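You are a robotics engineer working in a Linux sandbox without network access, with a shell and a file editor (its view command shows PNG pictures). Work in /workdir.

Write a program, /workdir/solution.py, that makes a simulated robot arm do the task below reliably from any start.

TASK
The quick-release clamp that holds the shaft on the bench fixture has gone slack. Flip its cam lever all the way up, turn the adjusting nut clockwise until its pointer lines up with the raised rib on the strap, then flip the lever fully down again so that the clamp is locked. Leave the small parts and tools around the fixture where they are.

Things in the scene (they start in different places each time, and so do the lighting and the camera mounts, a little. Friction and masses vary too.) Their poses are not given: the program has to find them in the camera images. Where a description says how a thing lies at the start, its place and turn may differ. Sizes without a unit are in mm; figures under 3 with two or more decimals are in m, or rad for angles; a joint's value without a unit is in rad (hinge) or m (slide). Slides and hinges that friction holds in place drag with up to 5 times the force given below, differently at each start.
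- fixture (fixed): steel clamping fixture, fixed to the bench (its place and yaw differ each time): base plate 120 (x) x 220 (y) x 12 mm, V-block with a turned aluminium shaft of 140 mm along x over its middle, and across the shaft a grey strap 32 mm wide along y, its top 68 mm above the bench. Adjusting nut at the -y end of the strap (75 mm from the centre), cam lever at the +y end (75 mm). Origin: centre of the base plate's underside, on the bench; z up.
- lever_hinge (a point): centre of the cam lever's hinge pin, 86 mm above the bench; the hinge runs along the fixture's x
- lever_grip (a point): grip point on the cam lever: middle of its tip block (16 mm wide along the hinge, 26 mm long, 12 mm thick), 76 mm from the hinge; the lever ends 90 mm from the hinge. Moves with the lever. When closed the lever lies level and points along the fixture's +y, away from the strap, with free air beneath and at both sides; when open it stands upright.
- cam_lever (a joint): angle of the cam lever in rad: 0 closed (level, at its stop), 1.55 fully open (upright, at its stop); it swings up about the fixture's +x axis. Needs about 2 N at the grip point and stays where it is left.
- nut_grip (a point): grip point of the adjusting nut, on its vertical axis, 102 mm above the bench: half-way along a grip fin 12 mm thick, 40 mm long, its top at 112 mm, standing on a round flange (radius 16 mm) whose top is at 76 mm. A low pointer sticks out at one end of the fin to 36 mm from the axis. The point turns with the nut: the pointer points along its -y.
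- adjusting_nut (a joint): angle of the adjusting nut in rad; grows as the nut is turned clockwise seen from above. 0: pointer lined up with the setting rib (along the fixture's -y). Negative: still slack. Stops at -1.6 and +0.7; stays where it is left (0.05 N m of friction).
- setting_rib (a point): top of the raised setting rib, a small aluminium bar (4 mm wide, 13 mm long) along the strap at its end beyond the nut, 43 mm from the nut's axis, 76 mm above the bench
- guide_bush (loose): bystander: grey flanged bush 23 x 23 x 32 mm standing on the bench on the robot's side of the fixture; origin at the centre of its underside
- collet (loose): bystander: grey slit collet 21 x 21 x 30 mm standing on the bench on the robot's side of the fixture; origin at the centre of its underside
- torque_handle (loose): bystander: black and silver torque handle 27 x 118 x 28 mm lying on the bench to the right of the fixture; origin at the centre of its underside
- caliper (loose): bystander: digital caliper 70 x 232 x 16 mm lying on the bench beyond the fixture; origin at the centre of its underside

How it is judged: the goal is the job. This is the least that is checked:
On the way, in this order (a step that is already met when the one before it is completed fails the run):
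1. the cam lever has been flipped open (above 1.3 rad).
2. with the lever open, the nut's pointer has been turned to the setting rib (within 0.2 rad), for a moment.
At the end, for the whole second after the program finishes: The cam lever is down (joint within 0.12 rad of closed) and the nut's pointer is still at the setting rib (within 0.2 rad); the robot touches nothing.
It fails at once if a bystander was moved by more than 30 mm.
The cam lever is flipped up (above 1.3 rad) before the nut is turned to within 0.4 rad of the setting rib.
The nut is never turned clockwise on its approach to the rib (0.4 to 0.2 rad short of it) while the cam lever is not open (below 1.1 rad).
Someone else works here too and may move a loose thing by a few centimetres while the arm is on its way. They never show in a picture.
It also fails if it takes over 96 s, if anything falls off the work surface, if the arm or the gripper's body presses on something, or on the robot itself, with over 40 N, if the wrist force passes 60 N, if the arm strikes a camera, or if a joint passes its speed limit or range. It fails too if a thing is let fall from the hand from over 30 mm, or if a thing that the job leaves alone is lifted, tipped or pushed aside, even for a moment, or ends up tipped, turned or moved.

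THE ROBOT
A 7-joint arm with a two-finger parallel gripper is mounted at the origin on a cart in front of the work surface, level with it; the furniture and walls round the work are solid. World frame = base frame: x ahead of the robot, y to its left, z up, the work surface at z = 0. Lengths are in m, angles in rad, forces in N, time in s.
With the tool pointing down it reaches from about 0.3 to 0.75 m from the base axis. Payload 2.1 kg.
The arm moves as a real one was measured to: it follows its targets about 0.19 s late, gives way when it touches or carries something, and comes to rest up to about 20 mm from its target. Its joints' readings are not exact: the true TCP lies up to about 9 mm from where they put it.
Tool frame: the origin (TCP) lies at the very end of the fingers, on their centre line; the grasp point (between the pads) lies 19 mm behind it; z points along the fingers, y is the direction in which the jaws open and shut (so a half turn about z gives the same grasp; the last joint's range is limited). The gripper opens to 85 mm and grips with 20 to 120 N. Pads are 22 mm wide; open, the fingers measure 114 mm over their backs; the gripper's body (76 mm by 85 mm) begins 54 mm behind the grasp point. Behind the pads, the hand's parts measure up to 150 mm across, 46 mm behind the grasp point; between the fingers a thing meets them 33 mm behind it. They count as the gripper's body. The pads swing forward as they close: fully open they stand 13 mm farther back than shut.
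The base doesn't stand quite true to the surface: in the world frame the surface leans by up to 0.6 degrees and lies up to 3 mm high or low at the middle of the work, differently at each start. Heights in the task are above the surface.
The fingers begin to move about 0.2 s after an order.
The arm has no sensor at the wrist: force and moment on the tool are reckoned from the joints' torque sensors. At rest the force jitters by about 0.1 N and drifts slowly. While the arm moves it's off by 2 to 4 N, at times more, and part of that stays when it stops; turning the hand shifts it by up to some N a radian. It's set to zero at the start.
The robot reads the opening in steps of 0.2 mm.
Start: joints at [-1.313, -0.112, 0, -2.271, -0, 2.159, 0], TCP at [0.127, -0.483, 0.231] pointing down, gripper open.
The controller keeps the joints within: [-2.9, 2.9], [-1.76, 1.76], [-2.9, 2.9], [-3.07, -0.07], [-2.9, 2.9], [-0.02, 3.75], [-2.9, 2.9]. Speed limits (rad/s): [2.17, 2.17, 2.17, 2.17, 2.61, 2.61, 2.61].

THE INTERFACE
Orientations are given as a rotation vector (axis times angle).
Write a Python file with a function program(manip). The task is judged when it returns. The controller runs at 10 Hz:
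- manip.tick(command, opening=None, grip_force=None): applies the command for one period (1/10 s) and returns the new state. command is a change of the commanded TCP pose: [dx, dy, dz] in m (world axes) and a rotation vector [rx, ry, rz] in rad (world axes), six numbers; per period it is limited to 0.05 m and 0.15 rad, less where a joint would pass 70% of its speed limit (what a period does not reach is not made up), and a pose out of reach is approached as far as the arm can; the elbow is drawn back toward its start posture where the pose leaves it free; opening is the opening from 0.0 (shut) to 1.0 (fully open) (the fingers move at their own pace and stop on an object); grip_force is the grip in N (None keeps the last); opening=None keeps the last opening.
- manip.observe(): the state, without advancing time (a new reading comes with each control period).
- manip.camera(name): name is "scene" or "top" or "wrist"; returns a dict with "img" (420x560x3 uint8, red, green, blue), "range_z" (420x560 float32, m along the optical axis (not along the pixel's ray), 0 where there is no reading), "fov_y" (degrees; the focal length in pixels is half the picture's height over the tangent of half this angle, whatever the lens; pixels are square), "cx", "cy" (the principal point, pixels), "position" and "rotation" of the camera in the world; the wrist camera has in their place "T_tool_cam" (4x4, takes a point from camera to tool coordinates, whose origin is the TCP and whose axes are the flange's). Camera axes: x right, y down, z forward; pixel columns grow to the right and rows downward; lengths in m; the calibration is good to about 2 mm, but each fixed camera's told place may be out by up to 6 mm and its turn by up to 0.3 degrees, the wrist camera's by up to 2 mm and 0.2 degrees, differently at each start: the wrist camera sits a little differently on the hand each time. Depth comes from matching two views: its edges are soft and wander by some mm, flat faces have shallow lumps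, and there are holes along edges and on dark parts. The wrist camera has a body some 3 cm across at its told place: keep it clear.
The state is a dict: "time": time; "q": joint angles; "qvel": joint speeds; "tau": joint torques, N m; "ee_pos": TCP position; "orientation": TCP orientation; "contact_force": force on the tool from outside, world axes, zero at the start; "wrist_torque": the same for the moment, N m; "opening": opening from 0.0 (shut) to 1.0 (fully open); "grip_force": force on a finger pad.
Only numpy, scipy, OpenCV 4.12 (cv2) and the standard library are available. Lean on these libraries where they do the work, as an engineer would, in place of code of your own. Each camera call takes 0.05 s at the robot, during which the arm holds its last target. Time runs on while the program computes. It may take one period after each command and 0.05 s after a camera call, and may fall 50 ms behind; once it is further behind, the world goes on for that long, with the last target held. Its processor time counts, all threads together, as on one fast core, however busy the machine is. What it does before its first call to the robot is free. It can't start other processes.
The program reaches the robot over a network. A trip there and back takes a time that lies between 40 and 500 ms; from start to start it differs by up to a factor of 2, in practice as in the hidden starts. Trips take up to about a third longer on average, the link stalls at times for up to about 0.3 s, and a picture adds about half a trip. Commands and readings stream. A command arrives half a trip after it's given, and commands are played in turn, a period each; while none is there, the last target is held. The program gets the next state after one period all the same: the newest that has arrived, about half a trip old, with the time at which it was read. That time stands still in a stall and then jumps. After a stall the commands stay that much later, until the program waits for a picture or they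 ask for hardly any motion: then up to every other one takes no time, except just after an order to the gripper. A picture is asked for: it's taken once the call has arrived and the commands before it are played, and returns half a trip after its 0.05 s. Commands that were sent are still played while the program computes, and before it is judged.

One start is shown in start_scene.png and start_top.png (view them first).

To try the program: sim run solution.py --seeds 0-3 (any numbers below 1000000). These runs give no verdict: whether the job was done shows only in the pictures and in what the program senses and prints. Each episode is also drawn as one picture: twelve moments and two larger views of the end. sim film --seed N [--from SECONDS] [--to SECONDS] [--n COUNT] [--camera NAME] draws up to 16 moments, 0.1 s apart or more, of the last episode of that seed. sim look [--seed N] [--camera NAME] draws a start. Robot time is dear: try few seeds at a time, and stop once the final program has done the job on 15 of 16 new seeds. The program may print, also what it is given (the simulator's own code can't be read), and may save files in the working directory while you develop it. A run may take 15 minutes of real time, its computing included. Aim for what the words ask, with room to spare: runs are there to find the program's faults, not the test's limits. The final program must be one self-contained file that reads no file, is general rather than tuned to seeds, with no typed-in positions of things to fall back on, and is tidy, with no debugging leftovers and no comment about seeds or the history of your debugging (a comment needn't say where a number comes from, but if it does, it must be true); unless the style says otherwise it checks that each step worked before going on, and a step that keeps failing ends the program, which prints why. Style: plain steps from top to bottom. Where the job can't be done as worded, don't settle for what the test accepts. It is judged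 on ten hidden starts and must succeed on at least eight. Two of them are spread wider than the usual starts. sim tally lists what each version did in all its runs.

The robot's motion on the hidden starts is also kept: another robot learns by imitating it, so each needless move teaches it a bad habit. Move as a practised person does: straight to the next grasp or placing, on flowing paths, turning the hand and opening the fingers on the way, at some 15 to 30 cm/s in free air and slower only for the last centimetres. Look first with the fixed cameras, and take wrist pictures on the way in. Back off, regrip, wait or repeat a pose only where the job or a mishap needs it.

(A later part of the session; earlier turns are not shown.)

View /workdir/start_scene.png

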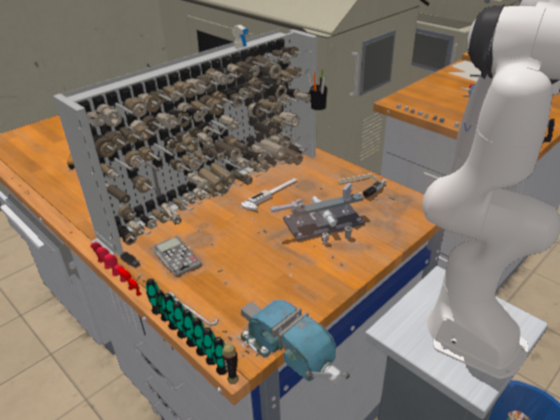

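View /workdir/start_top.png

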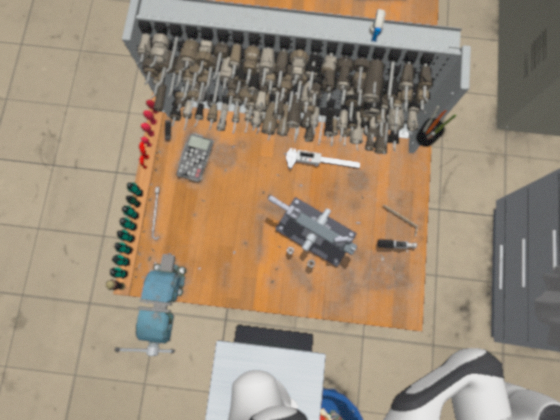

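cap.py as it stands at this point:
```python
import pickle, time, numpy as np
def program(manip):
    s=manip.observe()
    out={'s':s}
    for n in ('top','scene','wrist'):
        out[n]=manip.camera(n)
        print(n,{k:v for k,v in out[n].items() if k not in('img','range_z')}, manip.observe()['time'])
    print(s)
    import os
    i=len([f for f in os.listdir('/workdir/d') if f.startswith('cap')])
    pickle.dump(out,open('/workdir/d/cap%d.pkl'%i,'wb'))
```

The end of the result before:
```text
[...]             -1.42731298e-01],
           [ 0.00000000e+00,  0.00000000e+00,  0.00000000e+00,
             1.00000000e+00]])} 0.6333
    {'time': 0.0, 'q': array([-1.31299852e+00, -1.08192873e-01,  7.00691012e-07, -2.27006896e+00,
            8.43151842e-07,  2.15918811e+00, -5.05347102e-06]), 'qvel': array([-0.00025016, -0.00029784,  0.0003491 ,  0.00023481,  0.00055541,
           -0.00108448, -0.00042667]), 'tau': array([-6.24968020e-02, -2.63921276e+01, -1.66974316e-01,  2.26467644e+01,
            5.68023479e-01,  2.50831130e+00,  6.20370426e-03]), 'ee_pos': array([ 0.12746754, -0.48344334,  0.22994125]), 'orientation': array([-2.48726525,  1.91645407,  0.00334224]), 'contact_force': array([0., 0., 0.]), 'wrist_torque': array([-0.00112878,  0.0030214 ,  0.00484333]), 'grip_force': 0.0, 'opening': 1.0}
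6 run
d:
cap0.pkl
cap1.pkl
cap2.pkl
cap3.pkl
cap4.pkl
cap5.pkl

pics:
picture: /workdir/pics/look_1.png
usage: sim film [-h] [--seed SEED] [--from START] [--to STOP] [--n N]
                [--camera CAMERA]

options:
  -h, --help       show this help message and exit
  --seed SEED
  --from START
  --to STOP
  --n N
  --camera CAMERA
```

```bash
cd /workdir; cat > v.py <<'E'
import pickle,numpy as np,cv2
from scipy.spatial.transform import Rotation as R
def cloud(c,T=None):
    z=c['range_z'];h,w=z.shape;f=h/2/np.tan(np.radians(c['fov_y'])/2)
    u,v=np.meshgrid(np.arange(w),np.arange(h))
    P=np.dstack([(u-c['cx'])*z/f,(v-c['cy'])*z/f,z])
    if T is None: return P@R.from_rotvec(c['rotation']).as_matrix().T+c['position']
    return P@T[:3,:3].T+T[:3,3]
if __name__=='__main__':
  rows=[]
  for i in range(6):
    d=pickle.load(open(f'd/cap{i}.pkl','rb'));r=[]
    for n,(x,y) in (('top',(310,225)),('scene',(315,215))):
        c=d[n];P=cloud(c)
        hm=cv2.applyColorMap(np.clip((P[...,2]+.01)/.13*255,0,255).astype('u1'),cv2.COLORMAP_TURBO);hm[c['range_z']==0]=0
        for im in (c['img'][...,::-1],hm): r.append(cv2.resize(im[y-55:y+55,x-75:x+75],None,fx=3,fy=3,interpolation=cv2.INTER_NEAREST))
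    rows.append(np.hstack(r))
  cv2.imwrite('a.png',np.vstack(rows))
E
python3 v.py
```

View /workdir/a.png

View /workdir/pics/look_1.png

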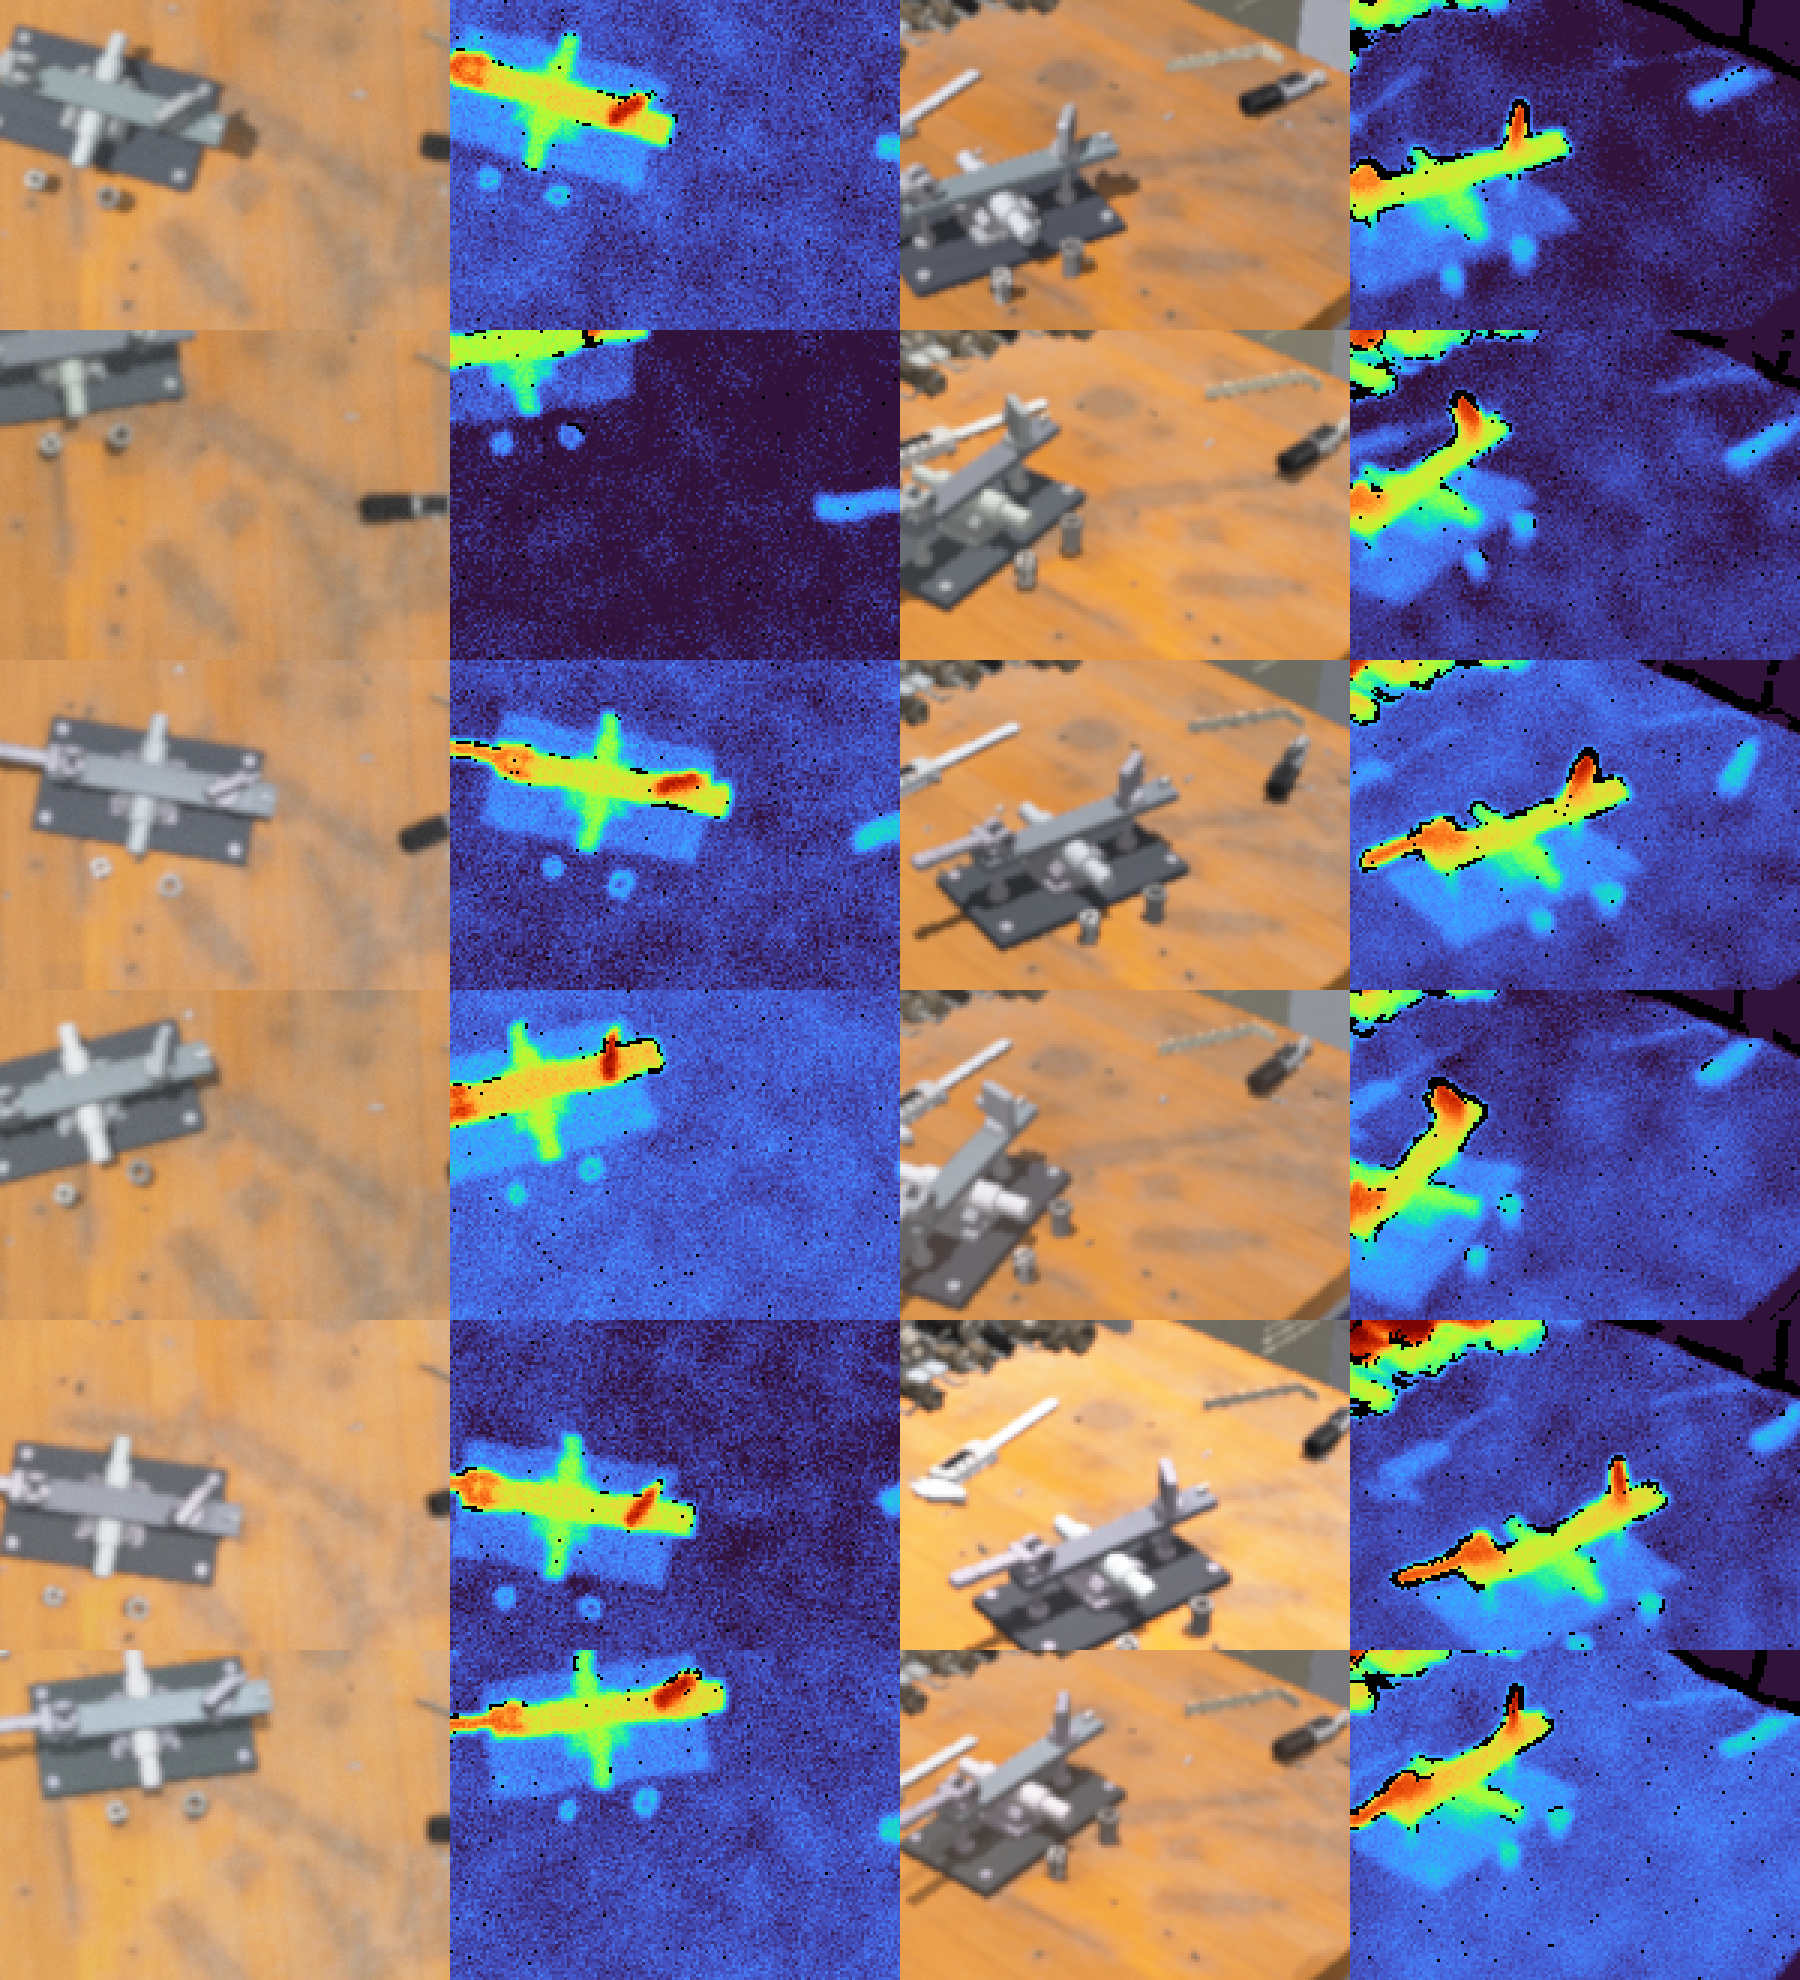

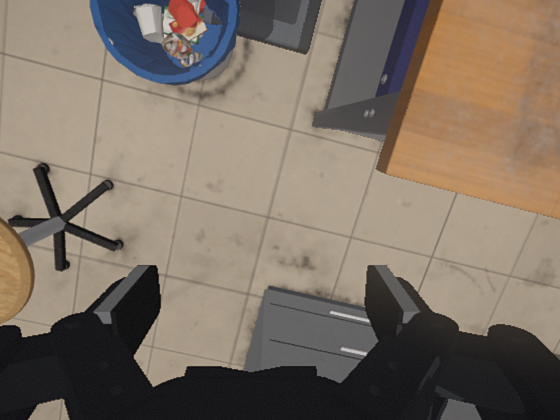

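```bash
cd /workdir; cat > co.py <<'E'
import numpy as np,cv2,pickle
from v import cloud
def coarse(c):
    P=cloud(c);ok=c['range_z']>0
    r=np.hypot(P[...,0],P[...,1]);near=ok&(P[...,0]>.2)&(r<.9)
    B=P[near&(abs(P[...,2])<.025)][::10]
    for t in (.01,.005,.004):
        A=np.c_[B[:,:2],np.ones(len(B))];pl=np.linalg.lstsq(A,B[:,2],rcond=None)[0];B=B[abs(A@pl-B[:,2])<t]
    h=P[...,2]-P[...,:2]@pl[:2]-pl[2]
    m=(near&(h>.06)&(h<.13)).astype('u1')
    n,L=cv2.connectedComponents(cv2.dilate(m,np.ones((3,3))))
    out=None
    for i in range(1,n):
        Q=P[(L==i)&(m>0)]
        if len(Q)<200: continue
        c0=Q[:,:2].mean(0);u=np.linalg.svd(Q[:,:2]-c0,full_matrices=False)[2][0]
        if u[1]<0:u=-u
        s=(Q[:,:2]-c0)@u;w=(Q[:,:2]-c0)@[u[1],-u[0]]
        print(len(Q),c0,np.ptp(s),w.std(),np.arctan2(-u[0],u[1]),pl)
        if .25<np.ptp(s)<.33 and w.std()<.015: out=(c0+u*(s.max()-.165),np.arctan2(-u[0],u[1]))
    return out
if __name__=='__main__':
    for i in range(6): print(coarse(pickle.load(open(f'd/cap{i}.pkl','rb'))['top']))
    c=pickle.load(open(f'd/cap0.pkl','rb'))['top'];P=cloud(c).reshape(-1,3)
    im=np.zeros((700,900));P=P[np.argsort(P[:,2])];i=((1.2-P[:,0])*500).astype(int);j=((.9-P[:,1])*500).astype(int);k=(i>=0)&(i<700)&(j>=0)&(j<900)&(P[:,2]<1);im[i[k],j[k]]=P[k,2]+.02
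    im=cv2.applyColorMap(np.clip(cv2.dilate(im,np.ones((2,2)))/.4*255,0,255).astype('u1'),cv2.COLORMAP_TURBO)
    for k in range(0,900,50): im[:,k]=90
    for k in range(0,700,50): im[k]=90
    cv2.imwrite('a.png',im)
E
python3 co.py
```

View /workdir/a.png

```text
1493 [ 0.81933273 -0.15212508] 0.29349087964102716 0.02915892470738796 -0.18509218233188038 [ 0.00454804  0.00993821 -0.00151472]
607 [0.79900489 0.08296804] 0.14912127025202532 0.018403994351307826 -0.38741393272135777 [ 0.00454804  0.00993821 -0.00151472]
808 [0.54488054 0.04910847] 0.2859263206781366 0.008436305733342406 -0.3172498553933193 [ 0.00454804  0.00993821 -0.00151472]
1277 [0.2691186  0.32205203] 0.14414736508891401 0.023902142288237956 -1.5545030103439437 [ 0.00454804  0.00993821 -0.00151472]
(array([0.54325781, 0.04416625]), np.float64(-0.3172498553933193))
1588 [ 0.81075024 -0.14404909] 0.31634726600418045 0.028682176264919833 -0.16228155301848585 [-0.00586325  0.0044041  -0.00646289]
706 [0.79796175 0.08941748] 0.1758664750551052 0.021362642915624303 -0.2816576774289113 [-0.00586325  0.0044041  -0.00646289]
881 [0.60888987 0.07492457] 0.2900672234041404 0.009131251293863864 0.14185076262885327 [-0.00586325  0.0044041  -0.00646289]
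1231 [0.26750258 0.32984224] 0.129877745386471 0.02403226547825673 -1.4740186306049743 [-0.00586325  0.0044041  -0.00646289]
(array([0.60980303, 0.06853032]), np.float64(0.14185076262885327))
1492 [ 0.81478472 -0.1554916 ] 0.2674027741451245 0.02818373025494755 -0.18706748298782877 [ 0.00985571 -0.00029883 -0.00663505]
742 [0.79535788 0.08197055] 0.1817141707867244 0.021831226803845614 -0.3028927405208233 [ 0.00985571 -0.00029883 -0.00663505]
319 [0.8230618  0.31028672] 0.1545155613829665 0.012543800168683747 0.15223050157295834 [ 0.00985571 -0.00029883 -0.00663505]
811 [ 0.51533219 -0.00256749] 0.2887575609234678 0.007886831936747612 -0.19076535687327303 [ 0.00985571 -0.00029883 -0.00663505]
1238 [0.26586136 0.31534885] 0.12941844465383517 0.024005040343380593 -1.447953880125129 [ 0.00985571 -0.00029883 -0.00663505]
(array([ 0.51432665, -0.00777446]), np.float64(-0.19076535687327303))
1487 [ 0.81606988 -0.15221419] 0.27396952534286745 0.027907577325599404 -0.2156865634689999 [0.00167736 0.00703855 0.00419748]
664 [0.79997399 0.08202456] 0.1713101197956195 0.01906430298385531 -0.37077498158123107 [0.00167736 0.00703855 0.00419748]
877 [0.55409968 0.07559415] 0.2874570600634344 0.009137704755407471 0.26556687058610023 [0.00167736 0.00703855 0.00419748]
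1281 [0.27075623 0.32112131] 0.13662157764495253 0.02422110488671919 -1.5054754861173287 [0.00167736 0.00703855 0.00419748]
(array([0.55610711, 0.06821366]), np.float64(0.26556687058610023))
1405 [ 0.81473941 -0.14756061] 0.26635858686103353 0.028887041483665856 -0.2117045306788632 [ 0.00030352  0.00905805 -0.00321255]
659 [0.79342086 0.07950575] 0.1573669666431233 0.01858015175474518 -0.32571690084063654 [ 0.00030352  0.00905805 -0.00321255]
881 [0.46436245 0.03324454] 0.29179450968808057 0.009077159278625511 -0.17666228398489225 [ 0.00030352  0.00905805 -0.00321255]
1150 [0.27017963 0.31963776] 0.13233942121012743 0.02346539478430778 -1.502438002857598 [ 0.00030352  0.00905805 -0.00321255]
(array([0.46359781, 0.02896138]), np.float64(-0.17666228398489225))
1549 [ 0.80881974 -0.14633548] 0.2789141074036234 0.02919319661270882 -0.20949682195916694 [-0.00611651 -0.00012744  0.00305282]
275 [0.8346721  0.25791179] 0.1145128769647833 0.015544632473591308 0.5198173583919273 [-0.00611651 -0.00012744  0.00305282]
714 [0.79352911 0.08830159] 0.19390964930605936 0.020873944875981244 -0.2883981824300323 [-0.00611651 -0.00012744  0.00305282]
817 [ 0.59261072 -0.01067951] 0.2859546600539679 0.007903036833014717 0.054871275069192 [-0.00611651 -0.00012744  0.00305282]
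1299 [0.2666706  0.32247618] 0.12689018334669008 0.02415197242637813 -1.4838334909581217 [-0.00611651 -0.00012744  0.00305282]
(array([ 0.59302673, -0.01825344]), np.float64(0.054871275069192))
```

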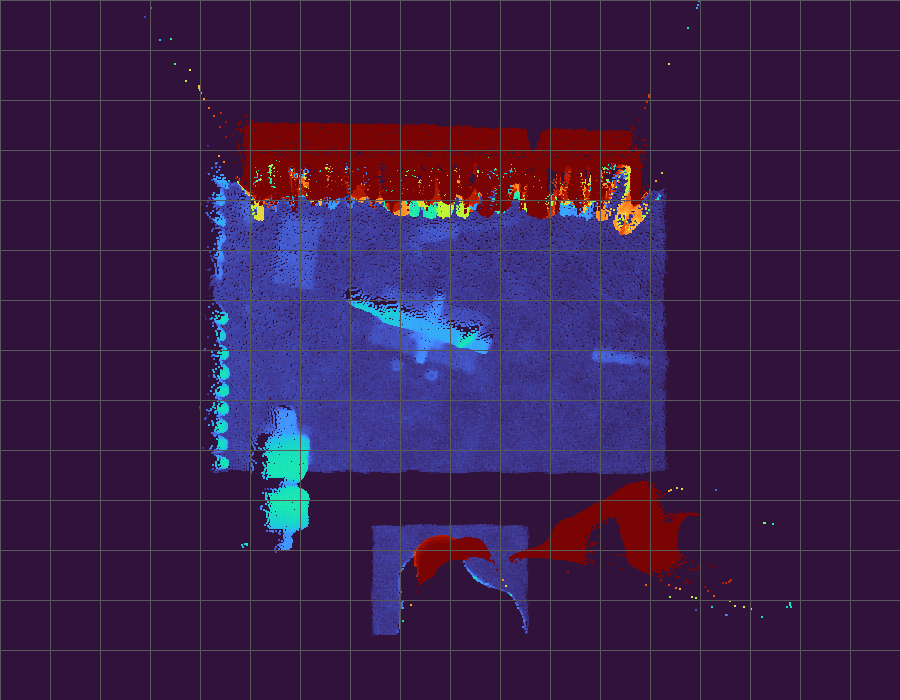

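```bash
cd /workdir; (sed -n '1,8p' v.py; sed -n '3,/return out/p' co.py | grep -v print; cat <<'E'
def program(manip):
    s=manip.observe();log=[];pics=[]
    top=manip.camera('top');c,yaw=coarse(top)
    F=R.from_euler('z',yaw);W=lambda p:F.apply(p)+[c[0],c[1],0]
    st={'p':s['ee_pos'].copy(),'R':R.from_rotvec(s['orientation'])}
    def hand(a): return R.from_euler('z',yaw-np.pi/2+a)*R.from_euler('x',np.pi)
    def go(p,Rr,T,hold=0,op=None):
        p0,R0=st['p'],st['R'];rv=(Rr*R0.inv()).as_rotvec();n=int(T*10)
        for k in range(1,n+1+hold):
            t=min(k/n,1);u=t**3*(10-15*t+6*t*t);pp=p0+u*(p-p0);RR=R.from_rotvec(u*rv)*R0
            s=manip.tick(np.r_[pp-st['p'],(RR*st['R'].inv()).as_rotvec()],op);st['p'],st['R']=pp,RR
            log.append((pp,RR.as_rotvec(),s))
    def pic():
        a=manip.observe();im=manip.camera('wrist');b=manip.observe();pics.append((a,im,b));print(a['time'],b['time'],b['ee_pos']-st['p'],b['ee_pos']-a['ee_pos'])
    go(W([0,.12,.19]),hand(0),3.2);pic();go(st['p'],st['R'],1);pic()
    go(W([0,.151,.13]),hand(0),1,8,.55);pic()
    go(W([0,0,.17]),hand(0),1.2,8);pic()
    go(W([0,-.075,.15]),hand(1),1.5,8);pic()
    import os
    i=len([f for f in os.listdir('/workdir/d') if f.startswith('pr')])
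    pickle.dump(dict(log=log,pics=pics,top=top,c=c,yaw=yaw),open('/workdir/d/pr%d.pkl'%i,'wb'))
E
) > pr.py; sim run pr.py --seeds 0-1
cat > v2.py <<'E'
from v import *
np.set_printoptions(precision=1,suppress=True,linewidth=200)
rows=[]
for i in (0,1):
  d=pickle.load(open(f'd/pr{i}.pkl','rb'))
  if i==0:
   for p,r,s in d['log']: print('%.2f'%s['time'],p*1e3,(s['ee_pos']-p)*1e3,(R.from_rotvec(s['orientation'])*R.from_rotvec(r).inv()).as_rotvec()*1e3,s['contact_force'],round(s['opening'],2))
  r1=[];r2=[]
  for a,c,b in d['pics'][1:]:
    T=np.eye(4);T[:3,:3]=R.from_rotvec(b['orientation']).as_matrix();T[:3,3]=b['ee_pos'];P=cloud(c,T@c['T_tool_cam'])
    hm=cv2.applyColorMap(np.clip((P[...,2]+.01)/.13*255,0,255).astype('u1'),cv2.COLORMAP_TURBO);hm[c['range_z']==0]=0
    r1.append(c['img'][...,::-1]);r2.append(hm)
  rows+=[np.hstack(r1),np.hstack(r2)]
cv2.imwrite('a.png',np.vstack(rows))
E
python3 v2.py
```

View /workdir/a.png

```text
seed 0: ran (13.32 s)
  peaks (forces smoothed over 0.04 s; joint_speed as a share of its limit): {'wrist_N': 1.15, 'joint_speed': 0.52}
  printed:
    3.4 3.725 [-0.00519311 -0.00229343 -0.00251696] [ 0.0105019   0.01219532 -0.00444763]
    4.725 5.0167 [-0.00157273 -0.0040927  -0.00489476] [ 0.0006574  -0.00049979 -0.00059102]
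    6.8083 7.0833 [-0.0030904  -0.00340418 -0.00290409] [ 0.00036577 -0.00067784 -0.00064162]
    9.0833 9.35 [ 0.0025223  -0.00239061 -0.00772208] [-3.60510014e-05  2.54620196e-04 -6.37022541e-06]
    11.6583 11.95 [-0.00689698 -0.00154015 -0.000749  ] [7.85164470e-07 4.21866969e-05 2.62777289e-07]
seed 1: ran (12.93 s)
  peaks (forces smoothed over 0.04 s; joint_speed as a share of its limit): {'wrist_N': 1.19, 'joint_speed': 0.52}
  printed:
    3.3667 3.5917 [-0.00325442 -0.00174663 -0.00380116] [ 0.00650555  0.0043419  -0.00139879]
    4.5833 4.8167 [ 0.00135308 -0.00119205 -0.00904845] [ 0.00057401  0.00045329 -0.00098566]
    6.6167 6.825 [-0.00292558 -0.00354037 -0.00497623] [-4.39582836e-05  2.19076791e-04 -6.15663669e-04]
    8.8417 9.05 [ 0.00928169 -0.00159025 -0.00646874] [-5.35891643e-05  4.67751655e-04 -8.18989845e-07]
    11.3583 11.575 [-0.00474812 -0.00183499  0.00038216] [ 7.59332718e-08  4.29222462e-06 -2.13815935e-07]
seed 0 drawn, picture: /workdir/pics/film_8_0.png
seed 1 drawn, picture: /workdir/pics/film_8_1.png
2 run
0.26 [ 127.6 -483.3  229.9] [-0.1 -0.2  0. ] [-0. -0.  0.] [-0.2  0.1 -0.1] 1.0
0.37 [ 128.5 -482.   229.9] [-1.  -1.5  0.1] [0.  0.  0.3] [ 0.2 -0.  -0.1] 1.0
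0.46 [ 130.8 -478.7  229.7] [-3.3 -4.8  0.3] [0.  0.  0.8] [-0.3 -0.1 -0.2] 1.0
0.56 [ 134.9 -472.7  229.3] [ -7.5 -10.8   0.6] [0.  0.  1.9] [-0.1  0.1  0.2] 1.0
0.67 [ 141.3 -463.5  228.8] [-13.8 -19.9   1.1] [0.2 0.1 3.6] [-0.3  0.1  0.1] 1.0
0.76 [ 150.2 -450.7  228. ] [-21.6 -31.5   1. ] [2.  0.6 8.4] [-1.8 -0.2 -0.7] 1.0
0.87 [ 161.6 -434.3  227. ] [-29.1 -44.1  -0.4] [ 7.3  2.7 17. ] [-1.4 -0.3  0.3] 1.0
0.96 [ 175.6 -414.   225.8] [-37.  -57.7  -1.5] [12.7  5.5 21.8] [-1.5  0.5 -0.5] 1.0
1.06 [ 192.2 -390.1  224.4] [-43.8 -70.3  -2. ] [17.7  9.5 25.9] [-0.9 -2.   0.1] 1.0
1.16 [ 211.2 -362.7  222.8] [-49.7 -82.   -1.4] [21.6 11.8 29.1] [-0.5 -0.9 -0.5] 1.0
1.26 [ 232.4 -332.2  220.9] [-54.8 -92.5  -0.1] [24.6 12.7 31.8] [ 0.4  0.1 -0.2] 1.0
1.37 [ 255.5 -298.8  219. ] [ -58.3 -100.1    1.5] [26.4 13.4 34.8] [-0.9 -0.6  1.4] 1.0
1.47 [ 280.2 -263.2  216.8] [ -62.6 -108.2    2.9] [27.6 13.3 36.9] [-0.2 -0.9 -0.7] 1.0
1.56 [ 306.2 -225.9  214.6] [ -67.7 -116.8    4.2] [27.9 13.5 39.2] [0.4 0.  0.3] 1.0
1.66 [ 333.  -187.3  212.3] [ -70.  -120.5    5.1] [26.8 14.2 41. ] [-0.2 -0.6 -1.2] 1.0
1.77 [ 360.2 -148.1  210. ] [ -69.9 -118.7    5.8] [23.6 15.6 41.9] [-0.5 -0.7 -1.2] 1.0
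1.87 [ 387.3 -108.9  207.6] [ -72.1 -118.1    6.6] [19.  17.6 42.6] [ 0.2 -0.3  0.7] 1.0
1.97 [414.1 -70.3 205.3] [ -74.8 -116.     7.4] [13.2 20.6 42.4] [0.5 1.9 0.9] 1.0
2.07 [440.1 -32.9 203.1] [ -78.5 -113.4    7. ] [ 2.1 20.9 41.1] [-0.2 -1.5 -1.8] 1.0
2.16 [464.8   2.7 201. ] [ -84.7 -113.9    7.2] [-13.8  19.4  40. ] [-1.1  0.4 -1.6] 1.0
2.27 [487.9  36.  199. ] [ -84.7 -106.7    8.5] [-30.   13.   36.5] [-0.1  0.2 -0.2] 1.0
2.36 [509.1  66.6 197.2] [ -85.4 -102.9   10.1] [-34.9   5.4  33.5] [ 0.2  0.3 -0.1] 1.0
2.46 [528.1  94.  195.6] [-82.6 -96.1  11.3] [-43.3   1.4  32.2] [-1.2 -0.3 -1. ] 1.0
2.57 [544.7 117.9 194.1] [-76.2 -86.   11.9] [-50.9  -1.2  31.3] [ 0.5  0.2 -0.5] 1.0
2.65 [558.7 138.1 192.9] [-73.  -81.9  12.3] [-52.8  -3.7  31.6] [-0.1  0.5  0.8] 1.0
2.77 [570.1 154.6 191.9] [-60. -67.  12.] [-47.4 -12.6  29.8] [-0.9  0.6  0.7] 1.0
2.86 [579.  167.4 191.2] [-50.6 -56.6  10.9] [-36.3 -21.1  28.8] [ 0.1  0.4 -0. ] 1.0
2.97 [585.4 176.6 190.6] [-38.3 -41.9   8.3] [-20.4 -27.1  26.2] [-0.9  0.8  1. ] 1.0
3.06 [589.5 182.5 190.3] [-30.4 -32.1   5.4] [-10.1 -24.1  23.7] [0.2 0.9 1.1] 1.0
3.17 [591.8 185.8 190.1] [-21.6 -21.1   1.9] [ -1.6 -18.1  20.8] [ 0.   0.4 -0.3] 1.0
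3.26 [592.7 187.1 190. ] [-15.5 -13.4  -0.4] [  3.3 -13.5  19.1] [ 0.8  0.3 -0.6] 1.0
3.37 [592.8 187.3 190. ] [-9.8 -6.1 -2.4] [ 7.1 -9.5 17.7] [-1.2  1.4  0.3] 1.0
3.69 [592.8 187.3 190. ] [-2.3 -1.8 -3.7] [ -1.8 -11.2  18.5] [-0.   1.2 -0.9] 1.0
3.78 [592.8 187.3 190. ] [-2.  -1.7 -3.5] [ -2.7 -11.5  18.8] [-0.2  1.9 -1.4] 1.0
3.88 [592.8 187.3 190. ] [-1.6 -2.2 -3.5] [ -4.2 -12.1  18.1] [-0.2  1.9 -0.8] 1.0
3.98 [592.8 187.3 190. ] [-0.9 -3.3 -4.1] [ -7.7 -12.5  16.5] [-0.5  2.  -0.1] 1.0
4.09 [592.8 187.3 190. ] [-0.4 -3.6 -5.1] [ -9.7 -11.6  13. ] [-0.6  2.5 -1. ] 1.0
4.19 [592.8 187.3 190. ] [-0.2 -3.2 -5.9] [-10.4 -10.3   9.4] [-0.5  1.6 -0.5] 1.0
4.28 [592.8 187.3 190. ] [-0.  -2.7 -6.5] [-10.8  -9.3   6.2] [-0.8  1.8 -0.5] 1.0
4.39 [592.8 187.3 190. ] [ 0.2 -2.2 -7.1] [-11.1  -8.3   2.3] [-1.5  1.5 -0.8] 1.0
4.48 [592.8 187.3 190. ] [ 0.5 -1.9 -7.6] [-11.3  -7.5  -1. ] [-1.3  0.7 -0.7] 1.0
4.58 [592.8 187.3 190. ] [ 0.8 -1.6 -8.1] [-11.7  -6.8  -4.5] [-1.2  0.8 -0.6] 1.0
4.91 [592.8 187.6 189.5] [ 1.5 -1.3 -8.7] [-12.7  -5.   -9.5] [-1.2  0.6  0.3] 1.0
5.01 [592.6 189.1 186.5] [ 1.8 -2.6 -5.7] [-12.9  -5.2  -9.6] [-1.2  0.5  0.2] 1.0
5.11 [592.1 192.3 180.2] [ 2.3 -5.8  0.6] [-12.6  -5.   -9.9] [-0.9  0.4  0.7] 1.0
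5.22 [591.4 197.1 171. ] [  2.8 -10.7   9.3] [-13.2  -3.9 -10.3] [-0.6  1.   1. ] 0.87
5.31 [590.6 202.7 160. ] [  3.2 -15.7  19.5] [-14.8  -2.9 -10.4] [-0.4  1.1  1.1] 0.72
5.41 [589.8 208.3 149. ] [  2.9 -19.2  29. ] [-17.5  -1.2  -7.7] [-0.1 -0.4  2.2] 0.56
5.51 [589.2 213.  139.8] [  1.2 -20.3  33.8] [-21.1   5.   -1.1] [-0.  -0.2  1.8] 0.55
5.61 [588.7 216.2 133.5] [ -0.4 -18.3  31.7] [-22.1   9.6   7.8] [-0.9  0.7  1.1] 0.55
5.71 [588.5 217.8 130.5] [ -1.4 -14.1  23.7] [-20.6  12.2  16.3] [-0.1 -0.1  0.5] 0.55
5.81 [588.5 218.  130. ] [-2.4 -9.3 13. ] [-19.3  15.   20.6] [-0.  -0.7  0.3] 0.55
5.91 [588.5 218.  130. ] [-2.9 -5.8  4.3] [-19.3  17.3  22.6] [-0.4  1.7  0.3] 0.55
6.01 [588.5 218.  130. ] [-3.1 -4.2 -0.9] [-19.9  18.8  23.4] [-1.4  0.9  0.3] 0.55
6.11 [588.5 218.  130. ] [-3.2 -3.9 -2.5] [-20.6  19.3  21.6] [-0.6  0.7  0.9] 0.55
6.21 [588.5 218.  130. ] [-3.  -3.9 -2.9] [-20.6  18.9  18.8] [-1.1  0.7  1.4] 0.55
6.31 [588.5 218.  130. ] [-2.9 -4.  -3.2] [-20.8  18.8  15.9] [-1.4  0.9  0.9] 0.55
6.41 [588.5 218.  130. ] [-2.8 -4.  -3.6] [-21.   18.8  13.3] [-1.8  0.9  1. ] 0.55
6.51 [588.5 218.  130. ] [-2.8 -3.9 -4. ] [-21.3  18.9  11.1] [-0.8  0.8  0.9] 0.55
6.62 [588.5 218.  130. ] [-2.9 -3.8 -4.4] [-21.6  18.9   8.8] [-0.6  1.1  0.8] 0.55
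6.93 [588.6 217.3 130.2] [-3.1 -2.7 -5.4] [-22.8  18.9   3.7] [-0.1  1.5  0.9] 0.55
7.04 [589.2 212.7 131.4] [-3.8  2.  -6.6] [-22.9  18.9   3.6] [0.2 1.4 1.1] 0.55
7.13 [590.7 202.5 134.1] [-5.1 12.  -9.4] [-22.8  19.    2.5] [-0.2  1.3  1.5] 0.55
7.24 [592.9 186.6 138.4] [ -7.   26.5 -13.9] [-23.2  19.2  -1.5] [-0.6  1.7  0.5] 0.55
7.34 [595.9 166.2 143.9] [ -8.3  42.8 -19.1] [-23.7  18.8  -5.3] [-1.   2.6  0.7] 0.55
7.43 [599.1 143.3 150. ] [ -8.4  57.9 -23.5] [-23.9  16.4  -6.1] [-1.5  2.5 -0.8] 0.55
7.54 [602.4 120.3 156.1] [ -5.5  65.9 -25.4] [-23.7  10.4  -5.6] [-1.   3.1 -0.7] 0.55
7.64 [605.3  99.9 161.6] [ -1.8  66.9 -25.4] [-22.2   3.6  -5.6] [1.3 1.4 0.3] 0.55
7.74 [607.6  84.  165.9] [  2.2  59.  -23.5] [-20.5  -3.5  -6.5] [0.6 0.9 1.3] 0.55
7.84 [609.   73.8 168.6] [  5.6  44.4 -19.8] [-19.8  -8.5  -8.1] [-0.2  2.1 -0.6] 0.55
7.93 [609.7  69.3 169.8] [  7.7  28.3 -15.6] [-19.9  -9.8  -9.7] [ 0.3 -0.4  0.3] 0.55
8.03 [609.8  68.5 170. ] [  9.3  12.  -10.8] [-20.  -10.4 -11. ] [-0.   0.5  1. ] 0.55
8.13 [609.8  68.5 170. ] [10.1  1.6 -7.4] [-19.9 -10.9 -11.6] [0.5 1.1 0.9] 0.55
8.24 [609.8  68.5 170. ] [10.3 -2.4 -5.8] [-19.8 -11.2 -11.4] [0.1 1.8 0.3] 0.55
8.32 [609.8  68.5 170. ] [10.1 -2.4 -5.7] [-19.5 -11.  -10.9] [0.2 2.1 0.5] 0.55
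8.44 [609.8  68.5 170. ] [ 9.7 -2.4 -6.2] [-19.4 -10.  -10.8] [-0.2  1.9  0.1] 0.55
8.53 [609.8  68.5 170. ] [ 9.5 -2.4 -6.4] [-19.2  -9.5 -10.7] [-0.1  1.8  0.4] 0.55
8.63 [609.8  68.5 170. ] [ 9.4 -2.3 -6.5] [-18.8  -9.2 -10.7] [-0.4  1.7  0.8] 0.55
8.73 [609.8  68.5 170. ] [ 9.4 -2.2 -6.5] [-18.5  -9.2 -10.6] [-0.1  1.6  0.5] 0.55
8.84 [609.8  68.5 170. ] [ 9.3 -2.1 -6.5] [-18.1  -9.1 -10.5] [-0.3  1.5  0.9] 0.55
9.15 [609.8  68.3 169.9] [ 9.2 -1.2 -6.4] [-17.3  -9.1 -12.7] [-0.1  1.   0.8] 0.55
9.25 [610.   67.1 169.6] [ 9.1  0.1 -6.1] [-17.2  -9.2 -29.2] [-0.1  1.1  0.8] 0.55
9.35 [610.4  64.2 168.8] [ 8.6  2.9 -5.3] [-17.   -9.5 -67. ] [-0.3  1.1  0.9] 0.55
9.46 [611.1  59.5 167.6] [ 8.   7.3 -4.1] [ -16.9   -9.9 -122.9] [0.1 0.9 0.4] 0.55
9.56 [612.   52.9 165.8] [ 7.  12.7 -2.5] [ -17.2  -10.1 -188.7] [0.4 1.6 1.1] 0.55
9.66 [613.2  45.  163.7] [ 5.7 18.3 -0.8] [ -18.2  -10.  -253.5] [0.9 1.7 1.4] 0.55
9.75 [614.4  36.  161.2] [ 4.2 23.8  1.1] [ -19.    -9.5 -314.3] [-0.1  3.   1.9] 0.55
9.85 [615.8  26.8 158.8] [ 2.6 26.9  2.8] [ -19.4   -7.9 -353.7] [0.1 2.2 0.1] 0.55
9.95 [617.   17.9 156.3] [ 1.1 26.9  4.3] [ -20.    -5.8 -371.5] [ 1.3  2.  -0.9] 0.55
10.04 [618.2   9.9 154.2] [-0.2 25.   5.5] [ -20.6   -3.6 -375.1] [2.5 2.4 1.1] 0.55
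10.16 [619.1   3.3 152.4] [-1.6 19.   6.2] [ -20.2   -0.1 -325.5] [2.5 2.1 0.8] 0.55
10.25 [619.8  -1.4 151.2] [-2.4 15.2  6.3] [ -18.9    2.8 -285. ] [ 1.8  3.6 -0.6] 0.55
10.36 [620.2  -4.3 150.4] [-3.3  9.8  5.1] [ -17.     7.1 -217.1] [3.1 4.  0.1] 0.55
10.45 [620.4  -5.5 150.1] [-4.   5.7  3.7] [ -15.4   10.7 -156.9] [3.2 5.3 1.6] 0.55
10.56 [620.4  -5.7 150. ] [-4.5  1.3  1.9] [-13.9  14.3 -90.7] [ 2.6  5.5 -0.3] 0.55
10.65 [620.4  -5.7 150. ] [-4.7 -1.1  1. ] [-13.3  15.9 -53. ] [ 3.   5.3 -0.3] 0.55
10.76 [620.4  -5.7 150. ] [-4.8 -2.   0.4] [-13.   16.5 -29.2] [ 3.1  4.5 -0.4] 0.55
10.85 [620.4  -5.7 150. ] [-4.8 -1.9  0.4] [-12.9  16.6 -20.5] [3.6 5.3 0.3] 0.55
10.95 [620.4  -5.7 150. ] [-4.8 -1.8  0.4] [-12.8  16.6 -16.6] [ 3.8  5.2 -0. ] 0.55
11.06 [620.4  -5.7 150. ] [-4.8 -1.8  0.4] [-12.8  16.6 -14.9] [ 3.9  5.4 -0.1] 0.55
11.16 [620.4  -5.7 150. ] [-4.8 -1.8  0.4] [-12.8  16.5 -14.1] [ 4.   5.4 -0.3] 0.55
11.26 [620.4  -5.7 150. ] [-4.7 -1.8  0.4] [-12.8  16.5 -13.6] [ 4.   5.2 -0. ] 0.55
11.36 [620.4  -5.7 150. ] [-4.7 -1.8  0.4] [-12.8  16.5 -13.3] [4.  5.1 0. ] 0.55
```

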